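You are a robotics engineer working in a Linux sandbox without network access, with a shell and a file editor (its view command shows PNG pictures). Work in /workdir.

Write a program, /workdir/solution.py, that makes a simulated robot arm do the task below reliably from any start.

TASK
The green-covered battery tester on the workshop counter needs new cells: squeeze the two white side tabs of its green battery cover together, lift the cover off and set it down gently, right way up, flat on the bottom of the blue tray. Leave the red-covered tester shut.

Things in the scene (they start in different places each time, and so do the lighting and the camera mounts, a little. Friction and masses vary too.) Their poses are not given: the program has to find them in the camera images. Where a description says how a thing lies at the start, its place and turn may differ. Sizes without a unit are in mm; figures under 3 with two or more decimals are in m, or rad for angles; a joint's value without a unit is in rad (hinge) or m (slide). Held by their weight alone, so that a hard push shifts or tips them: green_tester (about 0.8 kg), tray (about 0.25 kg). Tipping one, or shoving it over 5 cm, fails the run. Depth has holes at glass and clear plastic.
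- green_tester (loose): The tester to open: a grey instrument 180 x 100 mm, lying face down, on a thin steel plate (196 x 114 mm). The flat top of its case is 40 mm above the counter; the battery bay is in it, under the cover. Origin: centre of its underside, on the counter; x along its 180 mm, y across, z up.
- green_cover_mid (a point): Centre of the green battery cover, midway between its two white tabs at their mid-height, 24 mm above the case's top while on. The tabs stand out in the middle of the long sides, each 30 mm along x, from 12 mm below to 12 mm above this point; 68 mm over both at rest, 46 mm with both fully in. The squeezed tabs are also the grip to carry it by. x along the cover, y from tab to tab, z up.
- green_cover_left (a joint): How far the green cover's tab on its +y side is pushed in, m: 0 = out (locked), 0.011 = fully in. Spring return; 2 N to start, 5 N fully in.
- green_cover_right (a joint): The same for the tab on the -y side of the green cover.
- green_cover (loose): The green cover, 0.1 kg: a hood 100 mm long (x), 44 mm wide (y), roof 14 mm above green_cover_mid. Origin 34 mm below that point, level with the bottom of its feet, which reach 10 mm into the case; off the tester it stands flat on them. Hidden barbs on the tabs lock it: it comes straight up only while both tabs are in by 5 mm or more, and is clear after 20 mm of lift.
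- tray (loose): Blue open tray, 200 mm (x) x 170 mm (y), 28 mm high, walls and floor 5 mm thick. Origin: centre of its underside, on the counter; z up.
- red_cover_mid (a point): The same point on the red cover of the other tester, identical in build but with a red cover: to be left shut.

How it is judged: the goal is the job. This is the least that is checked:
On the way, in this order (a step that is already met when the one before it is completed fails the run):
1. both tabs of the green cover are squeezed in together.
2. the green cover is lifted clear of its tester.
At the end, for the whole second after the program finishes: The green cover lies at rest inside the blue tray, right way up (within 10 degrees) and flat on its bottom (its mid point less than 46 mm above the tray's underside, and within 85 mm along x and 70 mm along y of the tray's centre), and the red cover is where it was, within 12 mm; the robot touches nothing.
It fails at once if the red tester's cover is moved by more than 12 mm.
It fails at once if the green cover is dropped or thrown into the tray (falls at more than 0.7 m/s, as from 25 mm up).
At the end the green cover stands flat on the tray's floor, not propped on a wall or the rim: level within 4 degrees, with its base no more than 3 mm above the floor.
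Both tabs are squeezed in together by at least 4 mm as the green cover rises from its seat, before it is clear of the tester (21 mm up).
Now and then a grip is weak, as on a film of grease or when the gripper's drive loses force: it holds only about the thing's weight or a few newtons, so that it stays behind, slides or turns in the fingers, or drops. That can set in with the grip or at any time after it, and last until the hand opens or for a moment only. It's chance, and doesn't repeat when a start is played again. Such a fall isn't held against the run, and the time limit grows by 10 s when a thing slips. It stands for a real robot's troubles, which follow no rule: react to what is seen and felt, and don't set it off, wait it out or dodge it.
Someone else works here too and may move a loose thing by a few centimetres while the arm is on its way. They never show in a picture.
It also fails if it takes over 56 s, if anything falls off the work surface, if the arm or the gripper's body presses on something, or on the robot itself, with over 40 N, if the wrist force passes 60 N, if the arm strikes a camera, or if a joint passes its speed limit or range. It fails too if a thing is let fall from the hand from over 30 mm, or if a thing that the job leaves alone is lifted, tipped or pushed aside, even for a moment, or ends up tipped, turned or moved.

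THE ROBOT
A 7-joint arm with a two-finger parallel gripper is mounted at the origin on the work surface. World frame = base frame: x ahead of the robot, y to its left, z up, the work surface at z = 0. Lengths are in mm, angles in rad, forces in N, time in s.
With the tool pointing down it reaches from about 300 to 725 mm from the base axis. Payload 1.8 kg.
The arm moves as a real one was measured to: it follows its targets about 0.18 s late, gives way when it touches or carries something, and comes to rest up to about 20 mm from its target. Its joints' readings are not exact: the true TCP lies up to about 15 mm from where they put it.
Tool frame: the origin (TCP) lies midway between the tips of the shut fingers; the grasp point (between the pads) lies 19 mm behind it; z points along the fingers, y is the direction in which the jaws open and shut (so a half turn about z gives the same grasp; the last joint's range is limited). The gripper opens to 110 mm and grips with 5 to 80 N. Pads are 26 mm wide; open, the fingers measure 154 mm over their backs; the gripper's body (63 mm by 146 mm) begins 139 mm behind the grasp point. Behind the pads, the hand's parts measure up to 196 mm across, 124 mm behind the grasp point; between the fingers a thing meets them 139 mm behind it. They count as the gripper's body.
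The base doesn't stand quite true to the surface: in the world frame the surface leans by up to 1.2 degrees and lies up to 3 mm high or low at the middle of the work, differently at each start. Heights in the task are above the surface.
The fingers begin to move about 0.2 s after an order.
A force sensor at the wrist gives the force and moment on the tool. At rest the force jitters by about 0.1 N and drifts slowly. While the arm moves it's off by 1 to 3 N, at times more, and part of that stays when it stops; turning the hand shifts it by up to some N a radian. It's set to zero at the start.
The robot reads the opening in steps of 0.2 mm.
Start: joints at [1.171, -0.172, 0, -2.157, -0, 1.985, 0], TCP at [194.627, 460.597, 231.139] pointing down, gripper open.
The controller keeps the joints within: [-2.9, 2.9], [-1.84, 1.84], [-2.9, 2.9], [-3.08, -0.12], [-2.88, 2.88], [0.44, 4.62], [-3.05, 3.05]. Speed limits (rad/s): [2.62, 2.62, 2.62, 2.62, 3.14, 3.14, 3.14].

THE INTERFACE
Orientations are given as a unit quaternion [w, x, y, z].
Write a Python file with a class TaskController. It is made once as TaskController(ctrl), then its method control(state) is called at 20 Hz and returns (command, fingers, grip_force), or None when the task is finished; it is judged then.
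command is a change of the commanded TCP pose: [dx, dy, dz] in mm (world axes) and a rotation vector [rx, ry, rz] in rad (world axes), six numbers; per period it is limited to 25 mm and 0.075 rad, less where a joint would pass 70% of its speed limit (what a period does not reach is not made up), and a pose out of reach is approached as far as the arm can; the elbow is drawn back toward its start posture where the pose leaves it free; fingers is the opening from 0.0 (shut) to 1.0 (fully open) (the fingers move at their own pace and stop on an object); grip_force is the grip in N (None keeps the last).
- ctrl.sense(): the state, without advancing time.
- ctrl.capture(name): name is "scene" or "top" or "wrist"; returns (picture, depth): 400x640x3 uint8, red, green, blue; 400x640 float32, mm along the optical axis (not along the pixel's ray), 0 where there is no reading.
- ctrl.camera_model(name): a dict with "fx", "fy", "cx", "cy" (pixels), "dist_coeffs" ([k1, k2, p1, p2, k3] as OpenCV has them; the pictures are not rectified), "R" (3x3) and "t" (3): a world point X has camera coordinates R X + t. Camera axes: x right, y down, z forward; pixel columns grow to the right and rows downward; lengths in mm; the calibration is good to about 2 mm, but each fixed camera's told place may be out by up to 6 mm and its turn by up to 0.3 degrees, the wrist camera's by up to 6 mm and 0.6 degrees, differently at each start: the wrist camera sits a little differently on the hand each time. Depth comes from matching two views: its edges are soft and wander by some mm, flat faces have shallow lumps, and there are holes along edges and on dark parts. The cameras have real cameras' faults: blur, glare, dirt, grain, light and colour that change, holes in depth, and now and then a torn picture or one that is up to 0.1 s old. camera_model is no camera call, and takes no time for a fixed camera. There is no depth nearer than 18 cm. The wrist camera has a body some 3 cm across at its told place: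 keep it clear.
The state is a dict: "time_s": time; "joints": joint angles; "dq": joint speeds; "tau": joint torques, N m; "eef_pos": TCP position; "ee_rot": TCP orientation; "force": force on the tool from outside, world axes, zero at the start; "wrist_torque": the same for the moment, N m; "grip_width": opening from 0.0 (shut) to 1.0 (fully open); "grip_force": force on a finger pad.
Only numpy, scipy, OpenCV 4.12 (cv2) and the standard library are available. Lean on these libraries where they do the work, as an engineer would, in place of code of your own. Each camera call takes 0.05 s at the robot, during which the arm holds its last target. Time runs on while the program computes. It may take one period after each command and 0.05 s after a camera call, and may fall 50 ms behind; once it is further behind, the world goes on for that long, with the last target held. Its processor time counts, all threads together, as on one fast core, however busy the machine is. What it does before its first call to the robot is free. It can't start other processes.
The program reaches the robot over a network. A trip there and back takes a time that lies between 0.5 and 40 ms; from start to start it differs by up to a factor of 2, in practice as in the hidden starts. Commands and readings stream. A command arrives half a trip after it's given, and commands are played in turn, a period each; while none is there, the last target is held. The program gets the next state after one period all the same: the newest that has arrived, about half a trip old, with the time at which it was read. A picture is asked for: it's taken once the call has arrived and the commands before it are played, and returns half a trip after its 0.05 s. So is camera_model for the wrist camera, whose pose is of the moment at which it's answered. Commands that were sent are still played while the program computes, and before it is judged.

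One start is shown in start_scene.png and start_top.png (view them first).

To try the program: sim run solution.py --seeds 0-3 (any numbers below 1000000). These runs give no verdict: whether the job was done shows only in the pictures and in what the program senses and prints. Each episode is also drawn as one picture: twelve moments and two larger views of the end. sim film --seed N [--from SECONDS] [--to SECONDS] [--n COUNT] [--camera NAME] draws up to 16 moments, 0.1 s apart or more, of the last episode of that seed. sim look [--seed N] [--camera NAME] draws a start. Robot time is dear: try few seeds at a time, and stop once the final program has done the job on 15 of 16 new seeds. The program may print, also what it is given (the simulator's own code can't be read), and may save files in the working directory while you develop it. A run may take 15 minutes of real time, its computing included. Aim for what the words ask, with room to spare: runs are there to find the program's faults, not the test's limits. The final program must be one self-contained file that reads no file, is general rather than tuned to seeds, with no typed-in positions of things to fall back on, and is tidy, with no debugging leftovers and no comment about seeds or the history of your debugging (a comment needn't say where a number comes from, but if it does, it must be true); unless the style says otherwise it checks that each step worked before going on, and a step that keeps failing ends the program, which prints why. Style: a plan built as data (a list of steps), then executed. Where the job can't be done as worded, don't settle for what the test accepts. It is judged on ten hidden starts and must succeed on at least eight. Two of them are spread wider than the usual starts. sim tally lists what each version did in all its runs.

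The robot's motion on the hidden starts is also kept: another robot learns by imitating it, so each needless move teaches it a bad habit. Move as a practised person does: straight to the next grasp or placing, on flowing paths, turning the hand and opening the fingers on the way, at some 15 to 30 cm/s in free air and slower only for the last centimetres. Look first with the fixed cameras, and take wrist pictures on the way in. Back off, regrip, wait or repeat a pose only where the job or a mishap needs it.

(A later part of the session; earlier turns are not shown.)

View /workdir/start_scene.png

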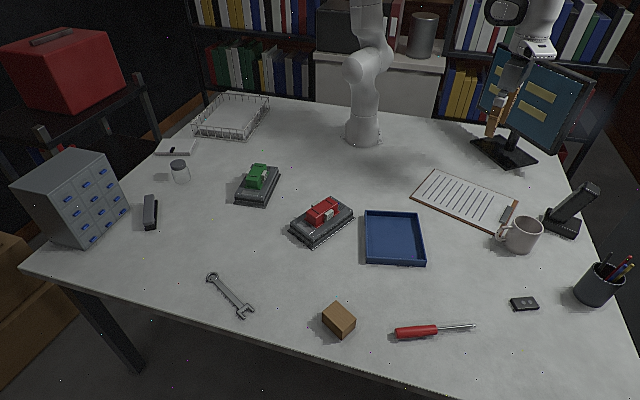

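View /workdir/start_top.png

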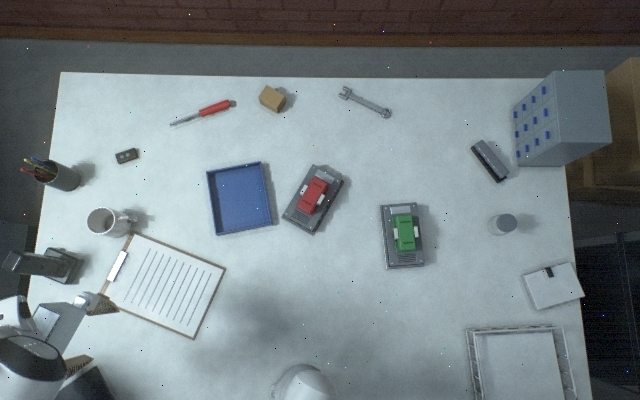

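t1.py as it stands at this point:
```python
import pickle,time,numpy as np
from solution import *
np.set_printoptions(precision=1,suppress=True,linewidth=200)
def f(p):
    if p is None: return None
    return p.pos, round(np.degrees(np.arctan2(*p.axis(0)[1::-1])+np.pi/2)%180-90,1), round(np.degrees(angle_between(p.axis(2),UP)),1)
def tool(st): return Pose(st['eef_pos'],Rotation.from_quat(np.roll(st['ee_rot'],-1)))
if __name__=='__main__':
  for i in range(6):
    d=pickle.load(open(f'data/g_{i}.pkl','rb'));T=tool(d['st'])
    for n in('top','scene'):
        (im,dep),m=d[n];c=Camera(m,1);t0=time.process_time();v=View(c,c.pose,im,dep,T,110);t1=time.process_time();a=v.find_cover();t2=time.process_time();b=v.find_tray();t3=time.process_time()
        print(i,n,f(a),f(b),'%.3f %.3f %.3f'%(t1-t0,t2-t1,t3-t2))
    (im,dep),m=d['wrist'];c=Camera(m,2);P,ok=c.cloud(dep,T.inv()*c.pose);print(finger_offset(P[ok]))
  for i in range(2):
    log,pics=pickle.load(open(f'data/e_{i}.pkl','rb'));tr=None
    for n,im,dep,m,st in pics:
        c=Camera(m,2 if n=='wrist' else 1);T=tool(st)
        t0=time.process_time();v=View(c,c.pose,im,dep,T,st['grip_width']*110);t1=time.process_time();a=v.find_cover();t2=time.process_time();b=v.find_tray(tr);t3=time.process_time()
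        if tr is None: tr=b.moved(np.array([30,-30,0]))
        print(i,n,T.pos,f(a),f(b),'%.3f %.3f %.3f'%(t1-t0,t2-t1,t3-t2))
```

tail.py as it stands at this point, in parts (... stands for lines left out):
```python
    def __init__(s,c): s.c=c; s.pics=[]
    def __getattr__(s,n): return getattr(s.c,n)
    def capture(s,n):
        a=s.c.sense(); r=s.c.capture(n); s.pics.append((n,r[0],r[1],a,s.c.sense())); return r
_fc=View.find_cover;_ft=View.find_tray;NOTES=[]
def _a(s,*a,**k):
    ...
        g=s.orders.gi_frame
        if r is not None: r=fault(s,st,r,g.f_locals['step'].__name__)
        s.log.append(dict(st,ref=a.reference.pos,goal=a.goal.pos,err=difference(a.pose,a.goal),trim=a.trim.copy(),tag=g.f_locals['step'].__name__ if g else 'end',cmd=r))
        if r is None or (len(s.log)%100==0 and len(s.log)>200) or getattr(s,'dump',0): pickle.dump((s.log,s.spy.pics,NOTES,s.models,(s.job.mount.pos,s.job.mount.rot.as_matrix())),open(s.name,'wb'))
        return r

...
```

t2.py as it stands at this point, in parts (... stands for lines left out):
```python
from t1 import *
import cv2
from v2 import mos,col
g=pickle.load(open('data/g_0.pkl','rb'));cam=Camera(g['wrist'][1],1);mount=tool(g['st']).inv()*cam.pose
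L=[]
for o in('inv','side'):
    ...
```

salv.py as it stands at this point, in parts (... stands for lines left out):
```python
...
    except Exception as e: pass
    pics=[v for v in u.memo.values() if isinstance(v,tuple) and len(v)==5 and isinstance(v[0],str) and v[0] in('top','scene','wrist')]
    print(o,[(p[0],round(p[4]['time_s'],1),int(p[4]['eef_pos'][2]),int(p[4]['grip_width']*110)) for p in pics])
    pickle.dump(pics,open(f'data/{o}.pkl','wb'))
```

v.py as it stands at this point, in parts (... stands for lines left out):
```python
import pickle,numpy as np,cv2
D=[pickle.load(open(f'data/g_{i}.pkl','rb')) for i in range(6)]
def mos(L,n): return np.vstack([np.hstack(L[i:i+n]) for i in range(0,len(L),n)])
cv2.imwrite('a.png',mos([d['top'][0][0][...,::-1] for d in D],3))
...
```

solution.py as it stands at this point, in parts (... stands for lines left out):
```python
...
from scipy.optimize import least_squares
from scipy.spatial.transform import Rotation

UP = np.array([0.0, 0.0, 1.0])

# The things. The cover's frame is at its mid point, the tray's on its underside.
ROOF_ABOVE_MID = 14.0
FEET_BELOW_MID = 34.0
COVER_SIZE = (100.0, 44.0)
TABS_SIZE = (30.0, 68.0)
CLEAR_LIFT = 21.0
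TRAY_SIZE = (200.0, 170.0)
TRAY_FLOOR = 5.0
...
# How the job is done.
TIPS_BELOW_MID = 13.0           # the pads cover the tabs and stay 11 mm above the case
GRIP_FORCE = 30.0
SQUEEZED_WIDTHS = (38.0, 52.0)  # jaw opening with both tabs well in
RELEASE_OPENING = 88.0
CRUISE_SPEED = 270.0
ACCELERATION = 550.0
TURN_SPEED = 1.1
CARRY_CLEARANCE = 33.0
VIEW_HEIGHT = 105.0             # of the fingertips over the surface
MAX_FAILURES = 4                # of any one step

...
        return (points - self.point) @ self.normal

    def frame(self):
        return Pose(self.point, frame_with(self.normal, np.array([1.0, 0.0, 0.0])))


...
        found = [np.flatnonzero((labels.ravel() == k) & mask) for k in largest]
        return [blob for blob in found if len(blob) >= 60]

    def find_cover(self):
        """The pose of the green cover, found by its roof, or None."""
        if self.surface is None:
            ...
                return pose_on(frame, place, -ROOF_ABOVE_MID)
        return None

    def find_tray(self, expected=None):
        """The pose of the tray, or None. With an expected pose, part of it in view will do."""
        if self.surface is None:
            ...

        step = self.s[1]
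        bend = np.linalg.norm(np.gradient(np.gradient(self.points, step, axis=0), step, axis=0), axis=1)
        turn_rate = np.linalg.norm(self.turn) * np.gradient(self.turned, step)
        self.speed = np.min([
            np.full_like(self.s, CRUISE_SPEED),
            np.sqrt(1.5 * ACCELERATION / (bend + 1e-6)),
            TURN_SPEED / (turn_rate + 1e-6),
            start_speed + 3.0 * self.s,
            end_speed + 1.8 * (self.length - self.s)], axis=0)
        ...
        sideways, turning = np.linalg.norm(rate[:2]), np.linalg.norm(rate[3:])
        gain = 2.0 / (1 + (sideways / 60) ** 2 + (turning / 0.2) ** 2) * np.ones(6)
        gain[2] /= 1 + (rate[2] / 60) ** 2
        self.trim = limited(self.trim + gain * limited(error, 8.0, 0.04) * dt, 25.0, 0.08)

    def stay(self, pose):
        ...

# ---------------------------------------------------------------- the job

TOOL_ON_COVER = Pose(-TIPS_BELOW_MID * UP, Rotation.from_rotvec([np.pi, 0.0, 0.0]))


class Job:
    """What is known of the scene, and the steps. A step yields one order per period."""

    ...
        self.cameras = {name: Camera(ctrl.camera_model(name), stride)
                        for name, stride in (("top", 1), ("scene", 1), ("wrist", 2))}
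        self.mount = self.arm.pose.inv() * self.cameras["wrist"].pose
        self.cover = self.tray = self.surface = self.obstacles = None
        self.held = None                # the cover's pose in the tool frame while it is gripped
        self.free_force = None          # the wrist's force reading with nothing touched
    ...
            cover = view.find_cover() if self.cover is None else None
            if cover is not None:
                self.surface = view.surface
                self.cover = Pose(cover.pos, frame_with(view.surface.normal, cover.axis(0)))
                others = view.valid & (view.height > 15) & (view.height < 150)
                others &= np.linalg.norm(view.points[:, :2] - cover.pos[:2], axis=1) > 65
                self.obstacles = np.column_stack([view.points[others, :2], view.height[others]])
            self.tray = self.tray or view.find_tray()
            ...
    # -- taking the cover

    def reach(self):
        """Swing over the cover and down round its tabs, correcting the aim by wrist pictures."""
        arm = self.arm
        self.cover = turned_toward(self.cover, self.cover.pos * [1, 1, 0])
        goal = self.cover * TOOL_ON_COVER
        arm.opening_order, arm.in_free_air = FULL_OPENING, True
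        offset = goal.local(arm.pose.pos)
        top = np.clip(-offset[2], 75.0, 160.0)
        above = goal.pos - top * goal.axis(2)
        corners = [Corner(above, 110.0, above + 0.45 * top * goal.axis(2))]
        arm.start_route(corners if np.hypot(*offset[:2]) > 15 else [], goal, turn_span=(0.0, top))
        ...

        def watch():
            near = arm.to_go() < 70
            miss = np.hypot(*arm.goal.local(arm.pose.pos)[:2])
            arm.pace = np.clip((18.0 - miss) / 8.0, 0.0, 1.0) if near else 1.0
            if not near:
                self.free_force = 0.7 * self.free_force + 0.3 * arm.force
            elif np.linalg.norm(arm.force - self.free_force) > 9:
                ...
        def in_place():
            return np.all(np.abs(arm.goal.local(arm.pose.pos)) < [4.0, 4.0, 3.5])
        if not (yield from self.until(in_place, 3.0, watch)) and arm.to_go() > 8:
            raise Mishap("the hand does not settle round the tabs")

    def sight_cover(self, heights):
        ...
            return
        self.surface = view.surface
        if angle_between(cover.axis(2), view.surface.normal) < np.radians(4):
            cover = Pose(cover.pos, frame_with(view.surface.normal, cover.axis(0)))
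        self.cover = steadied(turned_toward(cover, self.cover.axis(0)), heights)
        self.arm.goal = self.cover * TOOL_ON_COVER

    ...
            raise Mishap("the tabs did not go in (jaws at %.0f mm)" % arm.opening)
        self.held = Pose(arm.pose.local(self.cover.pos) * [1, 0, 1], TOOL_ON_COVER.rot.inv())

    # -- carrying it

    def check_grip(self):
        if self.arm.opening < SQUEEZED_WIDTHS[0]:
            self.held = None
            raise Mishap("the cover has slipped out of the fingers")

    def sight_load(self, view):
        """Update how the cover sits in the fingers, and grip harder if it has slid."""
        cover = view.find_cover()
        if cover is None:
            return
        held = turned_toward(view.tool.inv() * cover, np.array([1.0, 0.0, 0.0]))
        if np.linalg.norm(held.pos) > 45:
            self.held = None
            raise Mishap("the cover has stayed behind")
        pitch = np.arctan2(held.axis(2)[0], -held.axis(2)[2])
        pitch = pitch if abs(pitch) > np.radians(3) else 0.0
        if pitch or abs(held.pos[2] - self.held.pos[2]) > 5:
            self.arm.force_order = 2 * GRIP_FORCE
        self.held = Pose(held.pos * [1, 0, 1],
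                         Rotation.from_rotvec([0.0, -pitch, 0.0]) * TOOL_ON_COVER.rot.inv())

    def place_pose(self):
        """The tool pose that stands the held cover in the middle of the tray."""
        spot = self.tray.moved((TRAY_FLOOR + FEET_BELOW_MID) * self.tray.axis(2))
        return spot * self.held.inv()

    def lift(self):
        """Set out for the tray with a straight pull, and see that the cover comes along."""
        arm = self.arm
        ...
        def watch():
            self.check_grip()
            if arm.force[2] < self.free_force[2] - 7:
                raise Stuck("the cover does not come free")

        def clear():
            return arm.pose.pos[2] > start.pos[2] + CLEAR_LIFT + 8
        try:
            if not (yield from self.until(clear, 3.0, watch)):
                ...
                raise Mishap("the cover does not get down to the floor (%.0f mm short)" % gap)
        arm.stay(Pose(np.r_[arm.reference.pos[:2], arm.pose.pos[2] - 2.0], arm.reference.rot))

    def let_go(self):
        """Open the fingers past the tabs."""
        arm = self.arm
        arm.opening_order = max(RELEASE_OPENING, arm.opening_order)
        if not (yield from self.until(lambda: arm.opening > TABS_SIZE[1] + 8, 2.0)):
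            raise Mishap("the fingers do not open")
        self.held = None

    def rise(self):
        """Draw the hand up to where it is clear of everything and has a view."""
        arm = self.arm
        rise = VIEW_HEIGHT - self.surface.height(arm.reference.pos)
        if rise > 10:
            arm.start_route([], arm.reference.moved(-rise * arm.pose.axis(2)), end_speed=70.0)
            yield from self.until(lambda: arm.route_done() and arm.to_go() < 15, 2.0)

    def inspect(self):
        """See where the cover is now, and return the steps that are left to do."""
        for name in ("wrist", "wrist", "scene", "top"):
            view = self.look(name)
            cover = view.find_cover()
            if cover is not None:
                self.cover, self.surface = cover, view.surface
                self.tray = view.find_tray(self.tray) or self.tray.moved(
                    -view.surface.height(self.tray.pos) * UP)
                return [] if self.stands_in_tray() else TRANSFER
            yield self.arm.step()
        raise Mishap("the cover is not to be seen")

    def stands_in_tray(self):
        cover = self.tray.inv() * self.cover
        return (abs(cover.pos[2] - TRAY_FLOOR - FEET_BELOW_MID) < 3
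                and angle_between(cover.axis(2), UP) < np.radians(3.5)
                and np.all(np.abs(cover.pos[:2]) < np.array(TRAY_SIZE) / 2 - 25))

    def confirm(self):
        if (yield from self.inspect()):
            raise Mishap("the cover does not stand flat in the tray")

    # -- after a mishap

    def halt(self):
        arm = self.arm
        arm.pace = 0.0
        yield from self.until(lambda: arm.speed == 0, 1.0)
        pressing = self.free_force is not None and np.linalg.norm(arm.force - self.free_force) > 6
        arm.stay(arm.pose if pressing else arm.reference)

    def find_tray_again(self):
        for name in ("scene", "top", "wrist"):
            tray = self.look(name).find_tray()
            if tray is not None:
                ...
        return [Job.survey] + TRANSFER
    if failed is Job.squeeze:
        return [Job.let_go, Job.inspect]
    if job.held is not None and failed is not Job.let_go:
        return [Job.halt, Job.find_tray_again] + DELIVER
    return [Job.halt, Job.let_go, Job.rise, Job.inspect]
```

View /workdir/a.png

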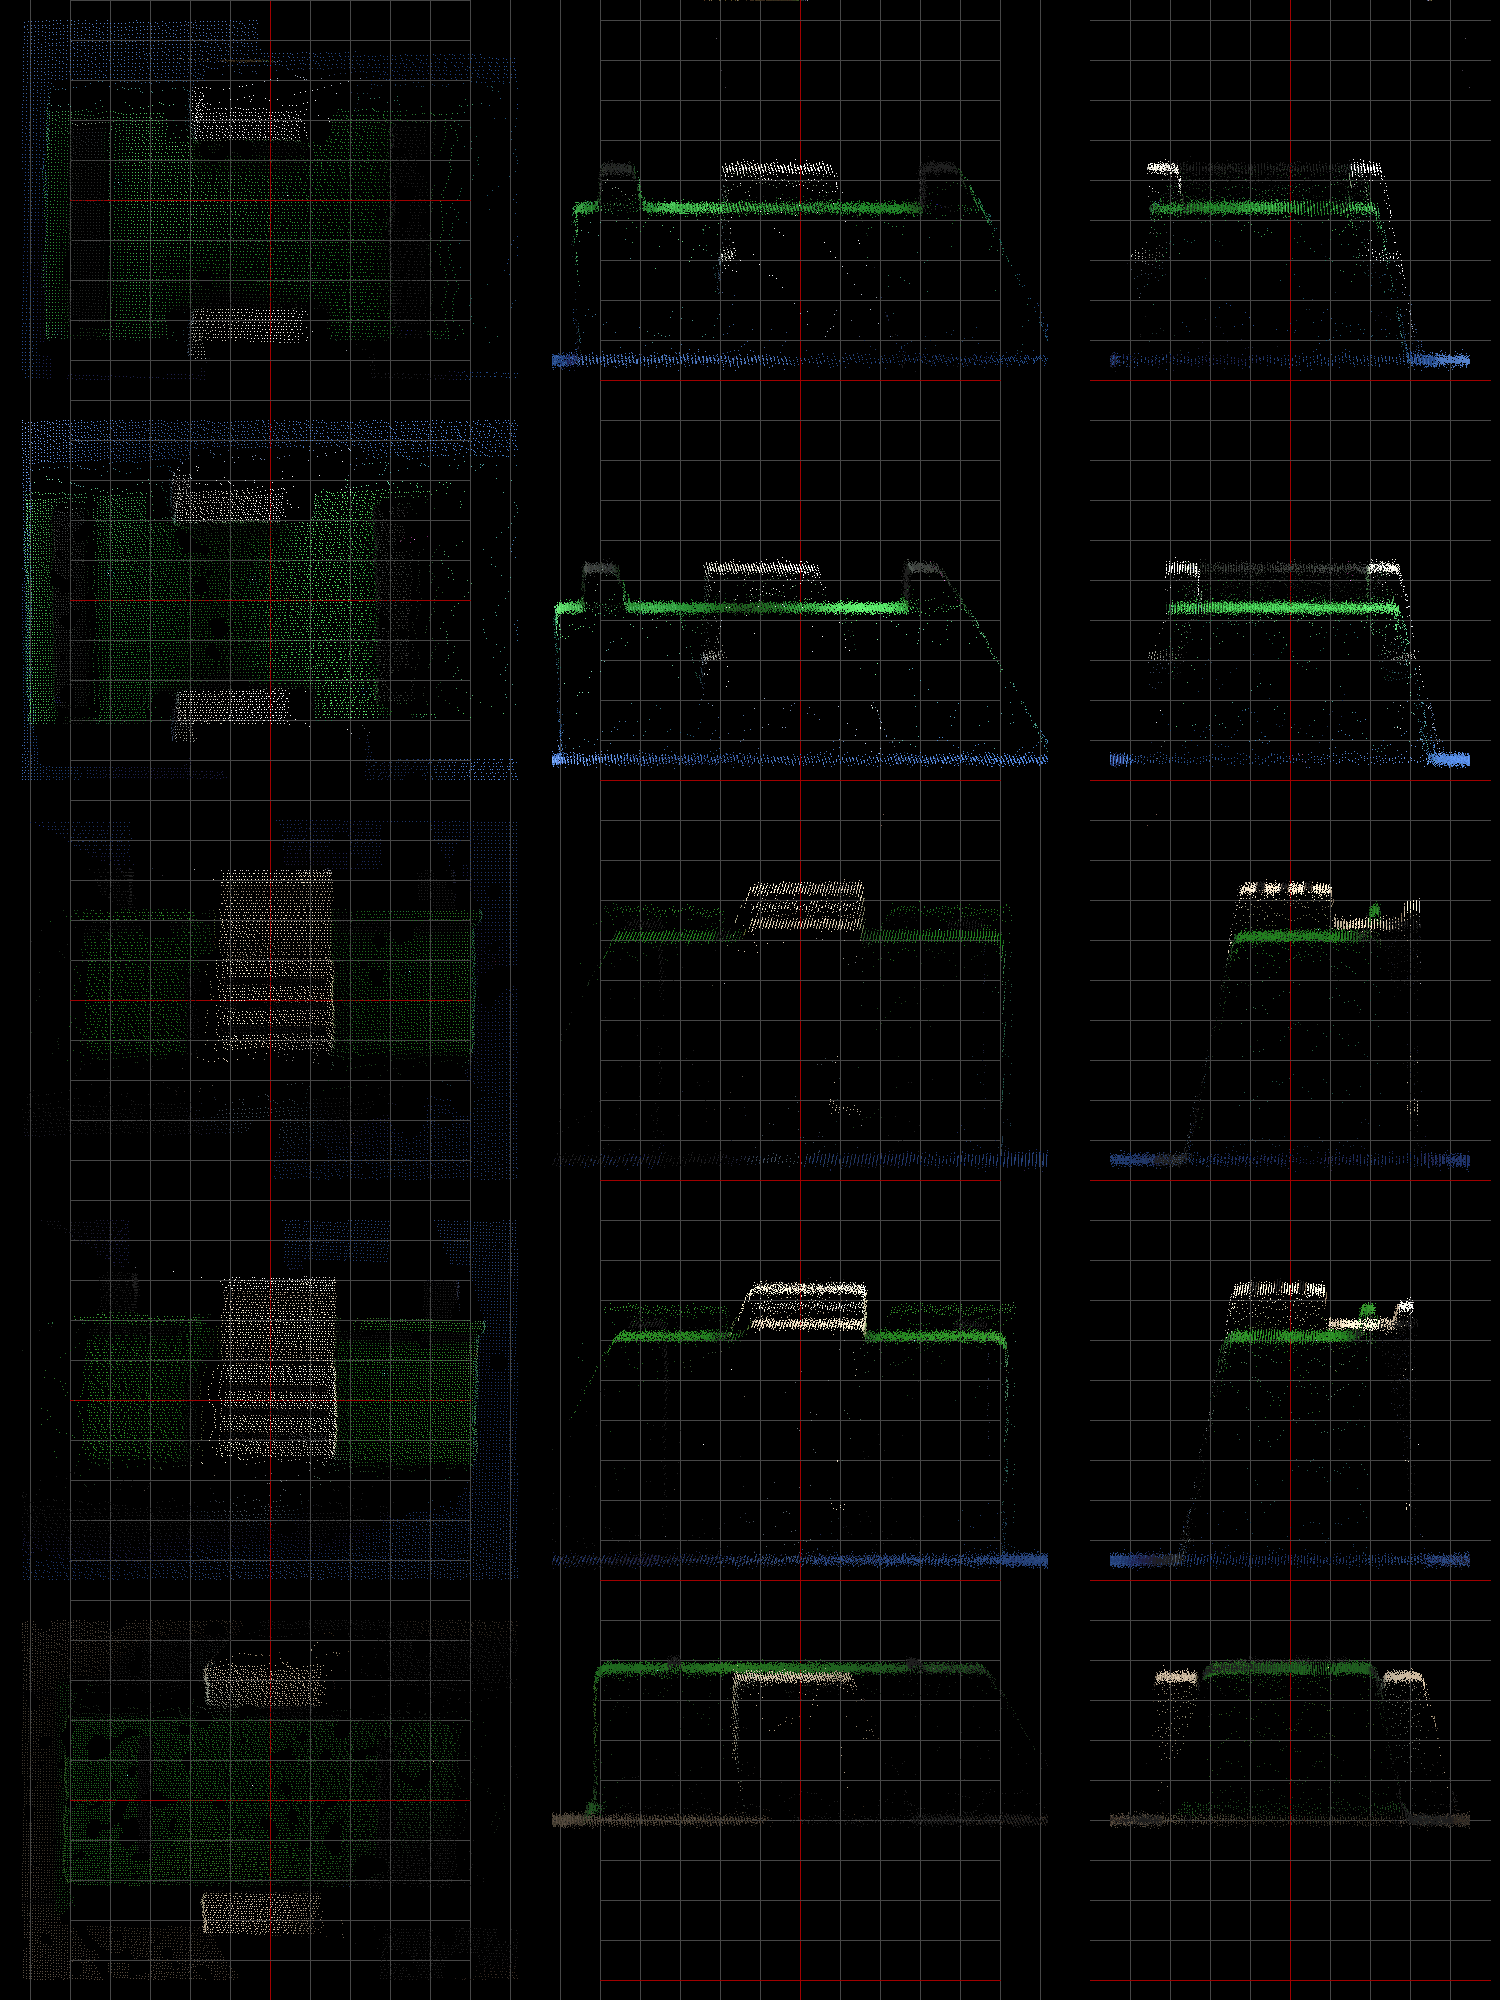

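```bash
cd /workdir; cp solution.py v3_backup.py; python3 - <<'E'
s=open('solution.py').read()
def rep(a,b):
    global s
    assert s.count(a)==1,(s.count(a),a)
    s=s.replace(a,b)
def between(a,b,new):
    global s
    i=s.index(a);j=s.index(b,i);s=s[:i]+new+s[j:]
between("ROOF_ABOVE_MID = 14.0","CLEAR_LIFT",'''COVER_SIZE = (100.0, 44.0, 38.0)    # the hood
BASE_SIZE = (102.0, 58.0)           # the plate under it, which carries the feet
TABS_SIZE = (30.0, 68.0)
ROOF_ABOVE_MID = 14.0
HOOD_CENTRE = np.array([0.0, 0.0, ROOF_ABOVE_MID - COVER_SIZE[2] / 2])
REST_HEIGHT = 34.0                  # of the mid point, both on its feet and on a tab
''')
s=s.replace("FEET_BELOW_MID","REST_HEIGHT")
rep("UP = np.array([0.0, 0.0, 1.0])","AHEAD, LEFT, UP = np.eye(3)")
s=s.replace("np.array([1.0, 0.0, 0.0])","AHEAD")
rep("SQUEEZED_WIDTHS = (38.0, 52.0)  # jaw opening with both tabs well in\n","SQUEEZED_WIDTHS = (38.0, 52.0)  # jaw opening with both tabs well in\nEND_WIDTHS = (92.0, 106.0)      # jaw opening on the cover's two ends\n")
rep("TURN_SPEED = 1.1\n","TURN_SPEED = 1.1\nTILT_SPEED = 0.5\n")
rep("turn_rate = np.linalg.norm(self.turn) * np.gradient(self.turned, step)","turn_time = np.linalg.norm(self.turn / [TILT_SPEED, TILT_SPEED, TURN_SPEED])")
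rep("TURN_SPEED / (turn_rate + 1e-6),","1.0 / (turn_time * np.gradient(self.turned, step) + 1e-6),")
rep("* dt, 25.0, 0.08)","* dt, 35.0, 0.12)")
between("    def find_cover(self):","    def find_tray(self",'''    def green_things(self):
        """The points of each green thing. A tab can part one into two patches."""
        if self.surface is None:
            return []
        mask = self.valid & self.green & (self.height > 8) & (self.height < 300)
        patches = [self.points[blob] for blob in self.blobs(mask)]
        centres = [patch.mean(axis=0) for patch in patches]
        return [np.vstack([patch for patch, other in zip(patches, centres)
                           if np.linalg.norm(other - centre) < 85]) for centre in centres]

    def find_cover(self):
        """The pose of the green cover, found by whichever long face is up, or None."""
        for green in self.green_things():
            plane = fit_plane(green, self.noise, self.surface.normal, np.radians(50))
            if plane is None:
                continue
            on_face = plane.frame().local(green[np.abs(plane.height(green)) < self.noise])
            frame = pose_on(plane.frame(), long_rectangle(on_face[:, :2]))
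            near = self.valid & np.all(np.abs(self.points[:, :2] - frame.pos[:2]) < 110, axis=1)
            local, eye = frame.local(self.points[near]), frame.local(self.eye)
            outline, cover_from_face = self.which_face(local)
            # Each pixel that nothing hides either shows the face or looks past it.
            local = local[local[:, 2] < self.noise + 2]
            xy = eye[:2] + (local[:, :2] - eye[:2]) * (eye[2] / (eye[2] - local[:, 2:]))
            close = np.linalg.norm(xy, axis=1) < 68
            place, overlap = fit_outline(xy[close], local[close, 2] > -self.noise - 4,
                                         outline, np.zeros(3), (4.0, 2.0))
            if overlap > 0.72:
                return pose_on(frame, place) * cover_from_face
        return None

    def which_face(self, local):
        """Tell roof, base and side apart by what stands out of them: nothing, the feet or a tab.

        Takes points in the face's frame; returns its outline and the cover's pose in it.
        """
        x, y, z = local.T
        over = (np.abs(x) < 48) & (np.abs(y) < 30) & (z > -self.noise - 2) & (z < 16)
        raised = over & (z > self.noise + 4)
        middle = over & (np.abs(x) < 11)
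        if raised.sum() < 0.06 * over.sum() or not middle.any():
            outline, roll, depth = [COVER_SIZE[:2], TABS_SIZE], 0.0, COVER_SIZE[2] / 2
        elif (raised & middle & (np.abs(y) < 10)).sum() < 0.1 * middle.sum():
            outline, roll, depth = [BASE_SIZE], np.pi, COVER_SIZE[2] / 2
        else:
            # The tab is at the roof's end of the latch, which runs on down to the feet.
            roofward = np.median(y[raised & middle]) - np.median(y[middle])
            outline, roll, depth = [COVER_SIZE[::2]], -np.sign(roofward) * np.pi / 2, COVER_SIZE[1] / 2
        turn = Rotation.from_rotvec(roll * AHEAD)
        return outline, Pose(-depth * UP - turn.apply(HOOD_CENTRE), turn)

    def blocks(self, tool, opening):
        """Whether something stands where the open fingers would be."""
        x, y, z = tool.local(self.points[self.valid]).T
        beyond = np.abs(y) - opening / 2
        return np.sum((np.abs(x) < PAD_HALF_WIDTH + 2) & (z < 2) & (z > -80)
                      & (beyond > -2) & (beyond < 4 - 0.5 * z)) > 40

''')
between("TOOL_ON_COVER = Pose","class Job:",'''# A way to hold the cover: the tool's pose in the cover's frame, the jaw openings round it and
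# on it, and the cover's turn (from upright) when it is set down.
Grip = namedtuple("Grip", "by_tabs tool opening widths rest")


def make_grip(cover, by_tabs, opening=FULL_OPENING):
    """Hold a cover by its tabs or ends, leaning the hand half at the pick and half at the place.

    The hand can roll the cover by a quarter turn, so one that is upside down goes on its side first.
    """
    up_now = cover.rot.inv().apply(UP)
    roll = np.copysign(np.pi / 2, up_now[1]) if up_now[2] < -0.7 else 0.0
    rest = Rotation.from_rotvec(roll * AHEAD)
    jaw = LEFT if by_tabs else AHEAD
    lean = up_now + rest.inv().apply(UP) if angle_between(up_now, UP) > np.radians(8) else UP
    inward = -unit(lean - (lean @ jaw) * jaw)
    tips = TIPS_BELOW_MID * inward if by_tabs else HOOD_CENTRE + 4.0 * inward
    tool = cover * Pose(tips, frame_with(inward, np.cross(jaw, inward)))
    # Of the two turns of the hand, take the one with the wrist camera outward and upward.
    tool = turned_toward(tool, unit(cover.pos * [1, 1, 0]) + 2 * UP)
    if by_tabs:
        return Grip(True, cover.inv() * tool, opening, SQUEEZED_WIDTHS, rest)
    return Grip(False, cover.inv() * tool, FULL_OPENING, END_WIDTHS, rest)


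''')
rep("self.cover = self.tray = self.surface = self.obstacles = None","self.cover = self.tray = self.surface = self.obstacles = self.grip = None")
rep('''cover.axis(0)))
                others =''','''cover.axis(0)))
                self.grip = make_grip(self.cover, by_tabs=True)
                others =''')
rep('''        self.cover = turned_toward(self.cover, self.cover.pos * [1, 1, 0])
        goal = self.cover * TOOL_ON_COVER
        arm.opening_order, arm.in_free_air = FULL_OPENING, True
        offset = goal.local(arm.pose.pos)
        top = np.clip(-offset[2], 75.0, 160.0)
''','''        goal = self.cover * self.grip.tool
        arm.opening_order, arm.in_free_air = self.grip.opening, True
        play = (self.grip.opening - (TABS_SIZE[1] if self.grip.by_tabs else BASE_SIZE[0])) / 2
        offset = goal.local(arm.pose.pos)
        top = np.clip((goal.pos[2] - arm.pose.pos[2]) / goal.axis(2)[2], 75.0, 160.0)
''')
rep('"""Swing over the cover and down round its tabs, correcting','"""Swing over the cover and down round it, correcting')
rep('''            miss = np.hypot(*arm.goal.local(arm.pose.pos)[:2])
            arm.pace = np.clip((18.0 - miss) / 8.0, 0.0, 1.0) if near else 1.0
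''','''            miss = np.max(np.abs(arm.goal.local(arm.pose.pos)[:2]) / [20.0, play])
            arm.pace = np.clip((0.9 - miss) / 0.4, 0.0, 1.0) if near else 1.0
''')
rep("does not settle round the tabs","does not settle round the cover")
between("        self.cover = steadied(turned","    # -- carrying it",'''        cover = turned_toward(cover, self.cover.axis(0))
        if (cover.rot * self.cover.rot.inv()).magnitude() > np.radians(35):
            raise Mishap("the cover does not lie as expected")
        self.cover = steadied(cover, heights)
        self.arm.goal = self.cover * self.grip.tool

    def squeeze(self):
        """Close the fingers until both tabs are in (or the cover's ends are gripped)."""
        arm = self.arm
        narrowest, widest = self.grip.widths

        def gripped():
            return narrowest < arm.opening < widest and arm.pad_force > 0.5 * GRIP_FORCE
        arm.opening_order, arm.force_order, arm.in_free_air = 0.0, GRIP_FORCE, False
        yield from self.until(gripped, 1.0)
        yield arm.step()
        if not gripped():
            raise Mishap("no firm grip (jaws at %.0f mm, %.0f N)" % (arm.opening, arm.pad_force))
        self.held = Pose(arm.pose.local(self.cover.pos) * [1, 0, 1], self.grip.tool.rot.inv())

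''')
between("    def check_grip(self):","    def lift(self):",'''    def check_grip(self):
        if self.arm.opening < self.grip.widths[0]:
            self.cover, self.held = self.arm.pose * self.held, None
            raise Mishap("the cover has slipped out of the fingers")

    def sight_load(self, view):
        """Update how the tabs sit in the fingers, and grip harder if they have slid or turned."""
        cover = view.find_cover() if self.grip.by_tabs else None
        if cover is None:
            return
        held = turned_toward(view.tool.inv() * cover, self.held.axis(0))
        if np.linalg.norm(held.pos) > 45:
            self.cover, self.held = cover, None
            raise Mishap("the cover has stayed behind")
        turn = (held.rot * self.held.rot.inv()).as_rotvec()
        if np.hypot(turn[0], turn[2]) > np.radians(20):
            return
        pitch = turn[1] if abs(turn[1]) > np.radians(3) else 0.0
        if pitch or np.linalg.norm(held.pos - self.held.pos) > 7:
            self.arm.force_order = 2 * GRIP_FORCE
        self.held = Pose(held.pos * [1, 0, 1], Rotation.from_rotvec(pitch * LEFT) * self.held.rot)

    def place_pose(self):
        """The tool pose that rests the held cover in the middle of the tray."""
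        return self.tray * Pose((TRAY_FLOOR + REST_HEIGHT) * UP, self.grip.rest) * self.held.inv()

''')
rep('''                raise Stuck("the cover does not come free")
''','''                raise Stuck("the cover does not come free")
            if arm.opening > self.grip.widths[1] and arm.pose.pos[2] < start.pos[2] + CLEAR_LIFT:
                raise Stuck("the grip has given way")
''')
between("    def let_go(self):","    def stands_in_tray",'''    def let_go(self):
        """Open the fingers clear of the cover."""
        arm = self.arm
        opening = RELEASE_OPENING if self.grip.by_tabs else FULL_OPENING
        arm.opening_order = max(opening, arm.opening_order)
        enough = TABS_SIZE[1] + 8 if self.grip.by_tabs else FULL_OPENING - 2
        if not (yield from self.until(lambda: arm.opening > enough, 2.0)):
            raise Mishap("the fingers do not open")
        self.held = None

    def rise(self):
        """Draw the hand up to where it is clear of everything and looks straight down."""
        arm = self.arm
        start, jaw = arm.reference, arm.reference.axis(1)
        rise = VIEW_HEIGHT - self.surface.height(start.pos)
        if rise > 10:
            out = unit(UP - jaw[2] * jaw)
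            goal = Pose(start.pos + out * rise / out[2], frame_with(-self.surface.normal, start.axis(0)))
            arm.start_route([], goal, end_speed=70.0, turn_span=(rise, 0.0))
            if not (yield from self.until(lambda: arm.route_done() and arm.to_go() < 20, 5.0)):
                raise Mishap("the hand does not rise")

    def inspect(self):
        """See where the cover is now, and return the steps that are left to do."""
        for name in ("wrist", "scene", "top"):
            view = self.look(name)
            cover = view.find_cover()
            if cover is not None:
                self.cover, self.surface = cover, view.surface
                tray = view.find_tray(self.tray)
                if tray is None or np.linalg.norm(tray.pos - cover.pos) > 150:
                    tray = self.tray.moved(-view.surface.height(self.tray.pos) * UP)
                self.tray = tray
                if self.stands_in_tray():
                    return []
                self.choose_grip(view)
                return TRANSFER
            for green in view.green_things()[:1]:
                self.cover = Pose(green.mean(axis=0), self.cover.rot)
            yield self.arm.step()
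        raise Mishap("the cover is not to be seen")

    def choose_grip(self, view):
        """By the tabs if the fingers can get at them, else by the ends."""
        upright = self.cover.axis(2)[2] > 0.6 and abs(self.cover.axis(1)[2]) < 0.5
        self.grip = make_grip(self.cover, upright, RELEASE_OPENING)
        if upright and view.blocks(self.cover * self.grip.tool, self.grip.opening):
            self.grip = make_grip(self.cover, by_tabs=False)

''')
rep('''    def find_tray_again(self):''','''    def search(self):
        """Bring the wrist camera over the place where the cover was last seen or held."""
        arm = self.arm
        height = max(arm.reference.pos[2], self.cover.pos[2]) + 30.0
        goal = Pose(np.r_[self.cover.pos[:2], height], frame_with(-UP, arm.reference.axis(0)))
        arm.opening_order = FULL_OPENING
        arm.start_route([], goal, end_speed=70.0)
        yield from self.until(lambda: arm.route_done() and arm.to_go() < 15, 4.0)

    def find_tray_again(self):''')
rep('''    if job.held is not None and''','''    if failed is Job.inspect:
        return [Job.rise, Job.search, Job.inspect]
    if job.held is not None and''')
open('solution.py','w').write(s)
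t=open('tail.py').read()
t=t.replace("s.pics.append((n,r[0],r[1],a,s.c.sense()))","s.pics.append((n,r[0],(r[1]*20).astype(np.uint16),a,s.c.sense())) if len(s.pics)<48 else 0").replace("or (len(s.log)%100==0 and len(s.log)>200)","or len(s.log)==900")
open('tail.py','w').write(t)
E
cat > t4.py <<'E'
from t1 import *
import glob
g=pickle.load(open('data/g_0.pkl','rb'));cam=Camera(g['wrist'][1],2);mount=tool(g['st']).inv()*cam.pose
np.set_printoptions(precision=2)
for o in('inv','side'):
  for n,im,d,a,b in pickle.load(open(f'data/{o}.pkl','rb')):
    if n!='wrist':continue
    T=tool(a);t0=time.process_time();v=View(cam,T*mount,im,d,T,a['grip_width']*110);c=v.find_cover()
    print(o,'%.1f'%a['time_s'],int(a['grip_width']*110),c and (c.pos.round(1),round(v.surface.height(c.pos),1),c.axis(0),c.axis(2)),'%.3f'%(time.process_time()-t0))
bad=0;N=0
for f in sorted(glob.glob('data/r_*')):
    log,pics,notes,models,m=pickle.load(open(f,'rb'));C={n:Camera(models[n],2 if n=='wrist' else 1) for n in models}
    for n,im,d,a,b in pics[1:]:
        T=tool(a);v=View(C[n],T*mount if n=='wrist' else C[n].pose,im,d,T,a['grip_width']*110);c=v.find_cover();N+=1
        if c is None or c.axis(2)[2]<.99: print(f,n,a['time_s'],c and c.axis(2))
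print(N)
for i in range(6):
    d=pickle.load(open(f'data/g_{i}.pkl','rb'));T=tool(d['st'])
    for n in('top','scene'):
        (im,dep),m=d[n];c=Camera(m,1);a=View(c,c.pose,im,dep,T,110).find_cover();print(a and (a.pos,a.axis(2)))
E
OMP_NUM_THREADS=1 OPENBLAS_NUM_THREADS=1 python3 t4.py
```

```text
inv 0.1 110 None 0.007
inv 3.6 110 (array([ 584.4, -288.5,   69.8]), np.float64(64.1), array([-0.93,  0.37, -0.02]), array([-0.02,  0.02,  1.  ])) 0.016
inv 3.8 110 (array([ 585.2, -288.2,   69.7]), np.float64(64.1), array([-0.94,  0.35, -0.03]), array([-0.02,  0.02,  1.  ])) 0.013
inv 4.0 110 (array([ 585.4, -287.1,   68.9]), np.float64(64.1), array([-0.94,  0.34, -0.03]), array([-0.02,  0.02,  1.  ])) 0.014
inv 4.5 110 (array([ 585.6, -286.3,   68.2]), np.float64(64.1), array([-0.94,  0.35, -0.02]), array([-0.02,  0.02,  1.  ])) 0.013
inv 5.8 43 (array([ 587.2, -282.8,   99.9]), np.float64(97.8), array([-0.94,  0.33, -0.04]), array([-0.03,  0.02,  1.  ])) 0.014
inv 8.4 78 (array([539.3, 231.3,  26.1]), np.float64(19.2), array([-0.69,  0.73, -0.03]), array([ 0.04, -0.01, -1.  ])) 0.015
inv 8.5 85 (array([539. , 231.6,  26.1]), np.float64(19.1), array([-0.68,  0.73, -0.03]), array([ 0.04, -0.01, -1.  ])) 0.014
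inv 9.0 109 (array([539.9, 231.9,  26.9]), np.float64(19.1), array([-0.69,  0.72, -0.03]), array([ 0.04, -0.  , -1.  ])) 0.015
inv 9.5 110 (array([540.3, 232. ,  27.5]), np.float64(19.1), array([-0.69,  0.72, -0.03]), array([ 0.04, -0.  , -1.  ])) 0.016
inv 9.8 110 (array([539.6, 232.5,  27. ]), np.float64(19.0), array([-0.69,  0.73, -0.03]), array([ 0.04, -0.  , -1.  ])) 0.016
inv 11.3 43 (array([546.7, 236.7,  60.8]), np.float64(54.1), array([-0.75,  0.66, -0.04]), array([ 0.05, -0.  , -1.  ])) 0.015
inv 11.3 43 (array([546.5, 236.5,  67. ]), np.float64(59.3), array([-0.79,  0.61, -0.05]), array([ 0.06, -0.  , -1.  ])) 0.015
inv 11.4 43 (array([545.8, 236.2,  74.9]), np.float64(67.5), array([-0.84,  0.54, -0.05]), array([ 0.06,  0.  , -1.  ])) 0.013
inv 12.3 43 (array([534.6, 204.5,  60.1]), np.float64(52.5), array([-1.  ,  0.06, -0.04]), array([ 0.04, -0.01, -1.  ])) 0.015
inv 14.4 88 (array([533.5, 202.1,  25.4]), np.float64(19.1), array([-1.  ,  0.05, -0.04]), array([ 0.04, -0.  , -1.  ])) 0.013
inv 14.5 88 (array([533.7, 201.8,  26. ]), np.float64(19.1), array([-1.  ,  0.05, -0.04]), array([ 0.04, -0.  , -1.  ])) 0.013
inv 14.6 88 (array([533.9, 201.9,  26. ]), np.float64(19.1), array([-1.  ,  0.06, -0.04]), array([ 0.04, -0.  , -1.  ])) 0.014
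inv 14.9 104 (array([534. , 202.2,  26.9]), np.float64(19.2), array([-1.  ,  0.05, -0.04]), array([ 0.04, -0.  , -1.  ])) 0.013
inv 15.2 110 (array([533.2, 202.6,  27.2]), np.float64(19.1), array([-1.  ,  0.05, -0.04]), array([ 0.04, -0.  , -1.  ])) 0.014
inv 15.5 110 (array([532.5, 203.2,  26.5]), np.float64(19.1), array([-1.  ,  0.05, -0.04]), array([ 0.04, -0.  , -1.  ])) 0.015
inv 16.9 43 (array([534.2, 207.3,  56.6]), np.float64(50.9), array([-1.  ,  0.07, -0.05]), array([ 0.05,  0.  , -1.  ])) 0.015
inv 16.9 43 (array([534.3, 207.4,  66. ]), np.float64(60.3), array([-1.  ,  0.07, -0.05]), array([ 0.05,  0.  , -1.  ])) 0.015
inv 17.0 43 (array([534.8, 207.6,  79.7]), np.float64(73.5), array([-1.  ,  0.07, -0.06]), array([ 0.06,  0.01, -1.  ])) 0.016
inv 17.5 43 (array([527.6, 205.4,  58.5]), np.float64(50.8), array([-1.  ,  0.08, -0.03]), array([ 0.03, -0.01, -1.  ])) 0.015
inv 19.4 88 (array([531.2, 204.9,  25.3]), np.float64(19.1), array([-1.  ,  0.08, -0.04]), array([ 0.04, -0.  , -1.  ])) 0.016
inv 19.5 88 (array([531.1, 204.7,  25.6]), np.float64(19.1), array([-1.  ,  0.08, -0.04]), array([ 0.04, -0.  , -1.  ])) 0.013
inv 19.5 88 (array([531.2, 204.8,  26. ]), np.float64(19.2), array([-1.  ,  0.07, -0.04]), array([ 0.04, -0.01, -1.  ])) 0.013
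inv 19.8 94 (array([531.3, 205. ,  26.4]), np.float64(19.0), array([-1.  ,  0.08, -0.04]), array([ 0.04, -0.  , -1.  ])) 0.012
inv 20.1 110 (array([530.6, 205.6,  27.3]), np.float64(19.1), array([-1.  ,  0.07, -0.04]), array([ 0.04, -0.  , -1.  ])) 0.014
inv 20.4 110 (array([530.2, 206.1,  26.6]), np.float64(19.1), array([-1.  ,  0.07, -0.04]), array([ 0.04, -0.  , -1.  ])) 0.015
inv 21.8 43 (array([532.5, 212.2,  56.9]), np.float64(51.1), array([-0.99,  0.1 , -0.05]), array([ 0.05,  0.01, -1.  ])) 0.016
inv 21.8 43 (array([532.4, 212.1,  67.8]), np.float64(60.7), array([-0.99,  0.09, -0.05]), array([ 0.05,  0.  , -1.  ])) 0.014
inv 21.9 43 (array([533.2, 212.4,  80.6]), np.float64(74.2), array([-0.99,  0.09, -0.06]), array([ 0.06,  0.01, -1.  ])) 0.014
inv 22.4 43 (array([527.5, 207.5,  57.2]), np.float64(49.6), array([-1.  ,  0.06, -0.03]), array([ 0.03, -0.01, -1.  ])) 0.016
inv 24.3 88 (array([531.7, 205.4,  25.3]), np.float64(19.1), array([-1.  ,  0.04, -0.04]), array([ 0.04, -0.  , -1.  ])) 0.013
side 0.1 110 None 0.006
side 2.7 110 (array([487.7, -75.3,  74.1]), np.float64(63.9), array([-0.95,  0.32, -0.01]), array([0.  , 0.03, 1.  ])) 0.014
side 3.0 110 (array([488.1, -74.2,  73.8]), np.float64(63.9), array([-0.95,  0.32, -0.  ]), array([0.01, 0.03, 1.  ])) 0.015
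side 3.2 110 (array([488.3, -72.8,  73. ]), np.float64(63.9), array([-0.95,  0.31, -0.  ]), array([0.01, 0.04, 1.  ])) 0.013
side 3.6 110 (array([488.2, -72. ,  72.5]), np.float64(63.9), array([-0.95,  0.31, -0.  ]), array([0.01, 0.04, 1.  ])) 0.015
side 5.0 43 (array([494.4, -71.9, 105.8]), np.float64(98.8), array([-0.94,  0.33, -0.01]), array([-0.  ,  0.02,  1.  ])) 0.016
side 5.9 71 (array([ 585.4, -247.7,  121.3]), np.float64(112.0), array([1.  , 0.07, 0.  ]), array([-0.  ,  0.03,  1.  ])) 0.013
side 7.2 88 (array([ 618.1, -323.6,   48.1]), np.float64(38.9), array([ 0.8 ,  0.6 , -0.04]), array([ 0.6 , -0.8 ,  0.03])) 0.014
side 7.2 88 (array([ 617. , -323.4,   48.2]), np.float64(38.9), array([ 0.81,  0.58, -0.04]), array([ 0.58, -0.81,  0.02])) 0.014
side 7.6 104 (array([ 618.5, -323.5,   49.1]), np.float64(38.9), array([ 0.81,  0.59, -0.04]), array([ 0.59, -0.81,  0.02])) 0.015
side 8.1 110 (array([ 618. , -319.1,   49.6]), np.float64(39.0), array([ 0.8 ,  0.59, -0.03]), array([ 0.59, -0.8 ,  0.02])) 0.014
side 8.5 110 (array([ 617.7, -317.1,   49.3]), np.float64(38.9), array([ 0.8 ,  0.6 , -0.03]), array([ 0.6 , -0.8 ,  0.02])) 0.015
side 9.9 44 (array([ 618.1, -314.4,   79.8]), np.float64(71.1), array([ 0.88,  0.47, -0.02]), array([ 0.47, -0.88, -0.02])) 0.014
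side 10.0 44 (array([ 618.4, -315.1,   87.2]), np.float64(77.3), array([ 0.9 ,  0.43, -0.02]), array([ 0.42, -0.91, -0.01])) 0.014
side 10.1 44 (array([ 618.3, -317.5,   97.4]), np.float64(87.9), array([ 0.93,  0.36, -0.02]), array([ 0.36, -0.93, -0.01])) 0.014
side 10.9 44 (array([ 624.3, -334.5,   62.1]), np.float64(51.1), array([ 1.  ,  0.08, -0.03]), array([ 0.08, -1.  , -0.  ])) 0.014
side 13.0 88 (array([ 634.3, -346. ,   48.7]), np.float64(39.0), array([ 0.99,  0.16, -0.02]), array([ 0.16, -0.99,  0.04])) 0.014
side 13.0 88 (array([ 633.7, -345.8,   48.8]), np.float64(38.9), array([ 0.99,  0.16, -0.02]), array([ 0.16, -0.99,  0.03])) 0.014
side 13.1 88 (array([ 634. , -346.2,   49.7]), np.float64(38.9), array([ 0.99,  0.16, -0.02]), array([ 0.16, -0.99,  0.04])) 0.013
side 13.2 88 (array([ 634.2, -345.9,   49.8]), np.float64(38.9), array([ 0.99,  0.16, -0.02]), array([ 0.16, -0.99,  0.03])) 0.014
side 13.6 109 (array([ 634.5, -345. ,   50.5]), np.float64(39.0), array([ 0.99,  0.16, -0.02]), array([ 0.16, -0.99,  0.03])) 0.013
side 13.9 110 (array([ 634.4, -344.3,   49.8]), np.float64(39.0), array([ 0.99,  0.15, -0.02]), array([ 0.16, -0.99,  0.04])) 0.016
side 15.2 44 (array([ 636.9, -339.9,   82.4]), np.float64(73.5), array([ 1.  ,  0.08, -0.01]), array([ 0.08, -1.  , -0.01])) 0.014
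side 15.3 44 (array([ 636.4, -339.6,   91.2]), np.float64(81.1), array([ 1.  ,  0.08, -0.01]), array([ 0.08, -1.  , -0.  ])) 0.015
side 15.4 44 (array([ 636.3, -339.5,  102. ]), np.float64(92.5), array([ 1.  ,  0.07, -0.01]), array([ 0.07, -1.  , -0.01])) 0.014
side 15.9 44 (array([ 627.3, -334.5,   61.6]), np.float64(50.6), array([ 1.  ,  0.07, -0.03]), array([ 0.07, -1.  , -0.03])) 0.014
side 17.8 88 (array([ 642. , -336.2,   48.2]), np.float64(39.0), array([ 0.99,  0.12, -0.02]), array([ 0.12, -0.99,  0.04])) 0.014
side 17.9 88 (array([ 642. , -336.7,   48.9]), np.float64(39.0), array([ 0.99,  0.14, -0.02]), array([ 0.14, -0.99,  0.04])) 0.014
side 17.9 88 (array([ 642. , -337. ,   49.2]), np.float64(39.1), array([ 0.99,  0.14, -0.02]), array([ 0.14, -0.99,  0.04])) 0.014
side 18.0 88 (array([ 642.4, -336.7,   49.2]), np.float64(39.0), array([ 0.99,  0.15, -0.02]), array([ 0.15, -0.99,  0.04])) 0.014
side 18.1 88 (array([ 642.2, -336.7,   49.3]), np.float64(39.0), array([ 0.99,  0.14, -0.02]), array([ 0.14, -0.99,  0.04])) 0.014
side 18.2 88 (array([ 642.1, -336.4,   49.2]), np.float64(38.9), array([ 0.99,  0.13, -0.02]), array([ 0.13, -0.99,  0.04])) 0.014
side 18.6 109 (array([ 642.9, -335.7,   50.2]), np.float64(39.0), array([ 0.99,  0.14, -0.02]), array([ 0.14, -0.99,  0.04])) 0.014
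side 19.3 110 (array([ 642.1, -336.2,   48.2]), np.float64(39.0), array([ 0.99,  0.13, -0.02]), array([ 0.13, -0.99,  0.04])) 0.014
side 19.4 110 (array([ 642.1, -336.5,   49.1]), np.float64(38.9), array([ 0.99,  0.13, -0.02]), array([ 0.13, -0.99,  0.04])) 0.013
side 19.5 110 (array([ 641.8, -336.8,   49. ]), np.float64(38.9), array([ 0.99,  0.14, -0.02]), array([ 0.14, -0.99,  0.04])) 0.013
data/r_39805.pkl wrist 6.15 None
data/r_39805.pkl wrist 6.2583 None
data/r_39805.pkl scene 6.3583 None
data/r_39805.pkl top 6.4667 None
data/r_39805.pkl wrist 6.5667 None
data/r_39805.pkl wrist 6.675 None
data/r_39805.pkl scene 6.775 None
data/r_39805.pkl top 6.8833 None
data/r_39805.pkl wrist 6.9833 None
data/r_39805.pkl wrist 7.0917 None
data/r_39805.pkl scene 7.1917 None
data/r_39805.pkl top 7.3 None
data/r_39805.pkl wrist 7.4 None
data/r_39805.pkl wrist 7.5083 None
data/r_39805.pkl scene 7.6083 [-0.5   0.02  0.86]
data/r_39805.pkl wrist 8.1667 [-0.51  0.02  0.86]
data/r_39805.pkl wrist 8.4667 [-0.5   0.03  0.86]
data/r_39805.pkl wrist 9.525 [-0.51  0.03  0.86]
data/r_39805.pkl wrist 10.425 [-0.51  0.02  0.86]
data/r_39805.pkl wrist 11.9833 [-0.48  0.01  0.88]
231
(array([544.29, 237.5 ,  68.26]), array([0.  , 0.02, 1.  ]))
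(array([546.27, 240.55,  70.03]), array([-0.  , -0.02,  1.  ]))
(array([553.86, -17.79,  66.63]), array([-0.01, -0.01,  1.  ]))
(array([557.73, -15.88,  70.8 ]), array([0.02, 0.01, 1.  ]))
(array([ 584.9 , -264.44,   54.7 ]), array([ 0.03, -0.02,  1.  ]))
(array([ 601.12, -268.21,   59.46]), array([0.04, 0.02, 1.  ]))
(array([423.72, -32.81,  60.14]), array([-0.01, -0.01,  1.  ]))
(array([435.19, -28.85,  57.63]), array([-0.  , -0.08,  1.  ]))
(array([579.95, 256.16,  57.98]), array([0.01, 0.03, 1.  ]))
(array([588.63, 254.83,  69.71]), array([0.01, 0.  , 1.  ]))
(array([536.57, -35.94,  58.74]), array([-0.  ,  0.02,  1.  ]))
(array([548.5 , -37.63,  68.38]), array([-0.01,  0.05,  1.  ]))
```

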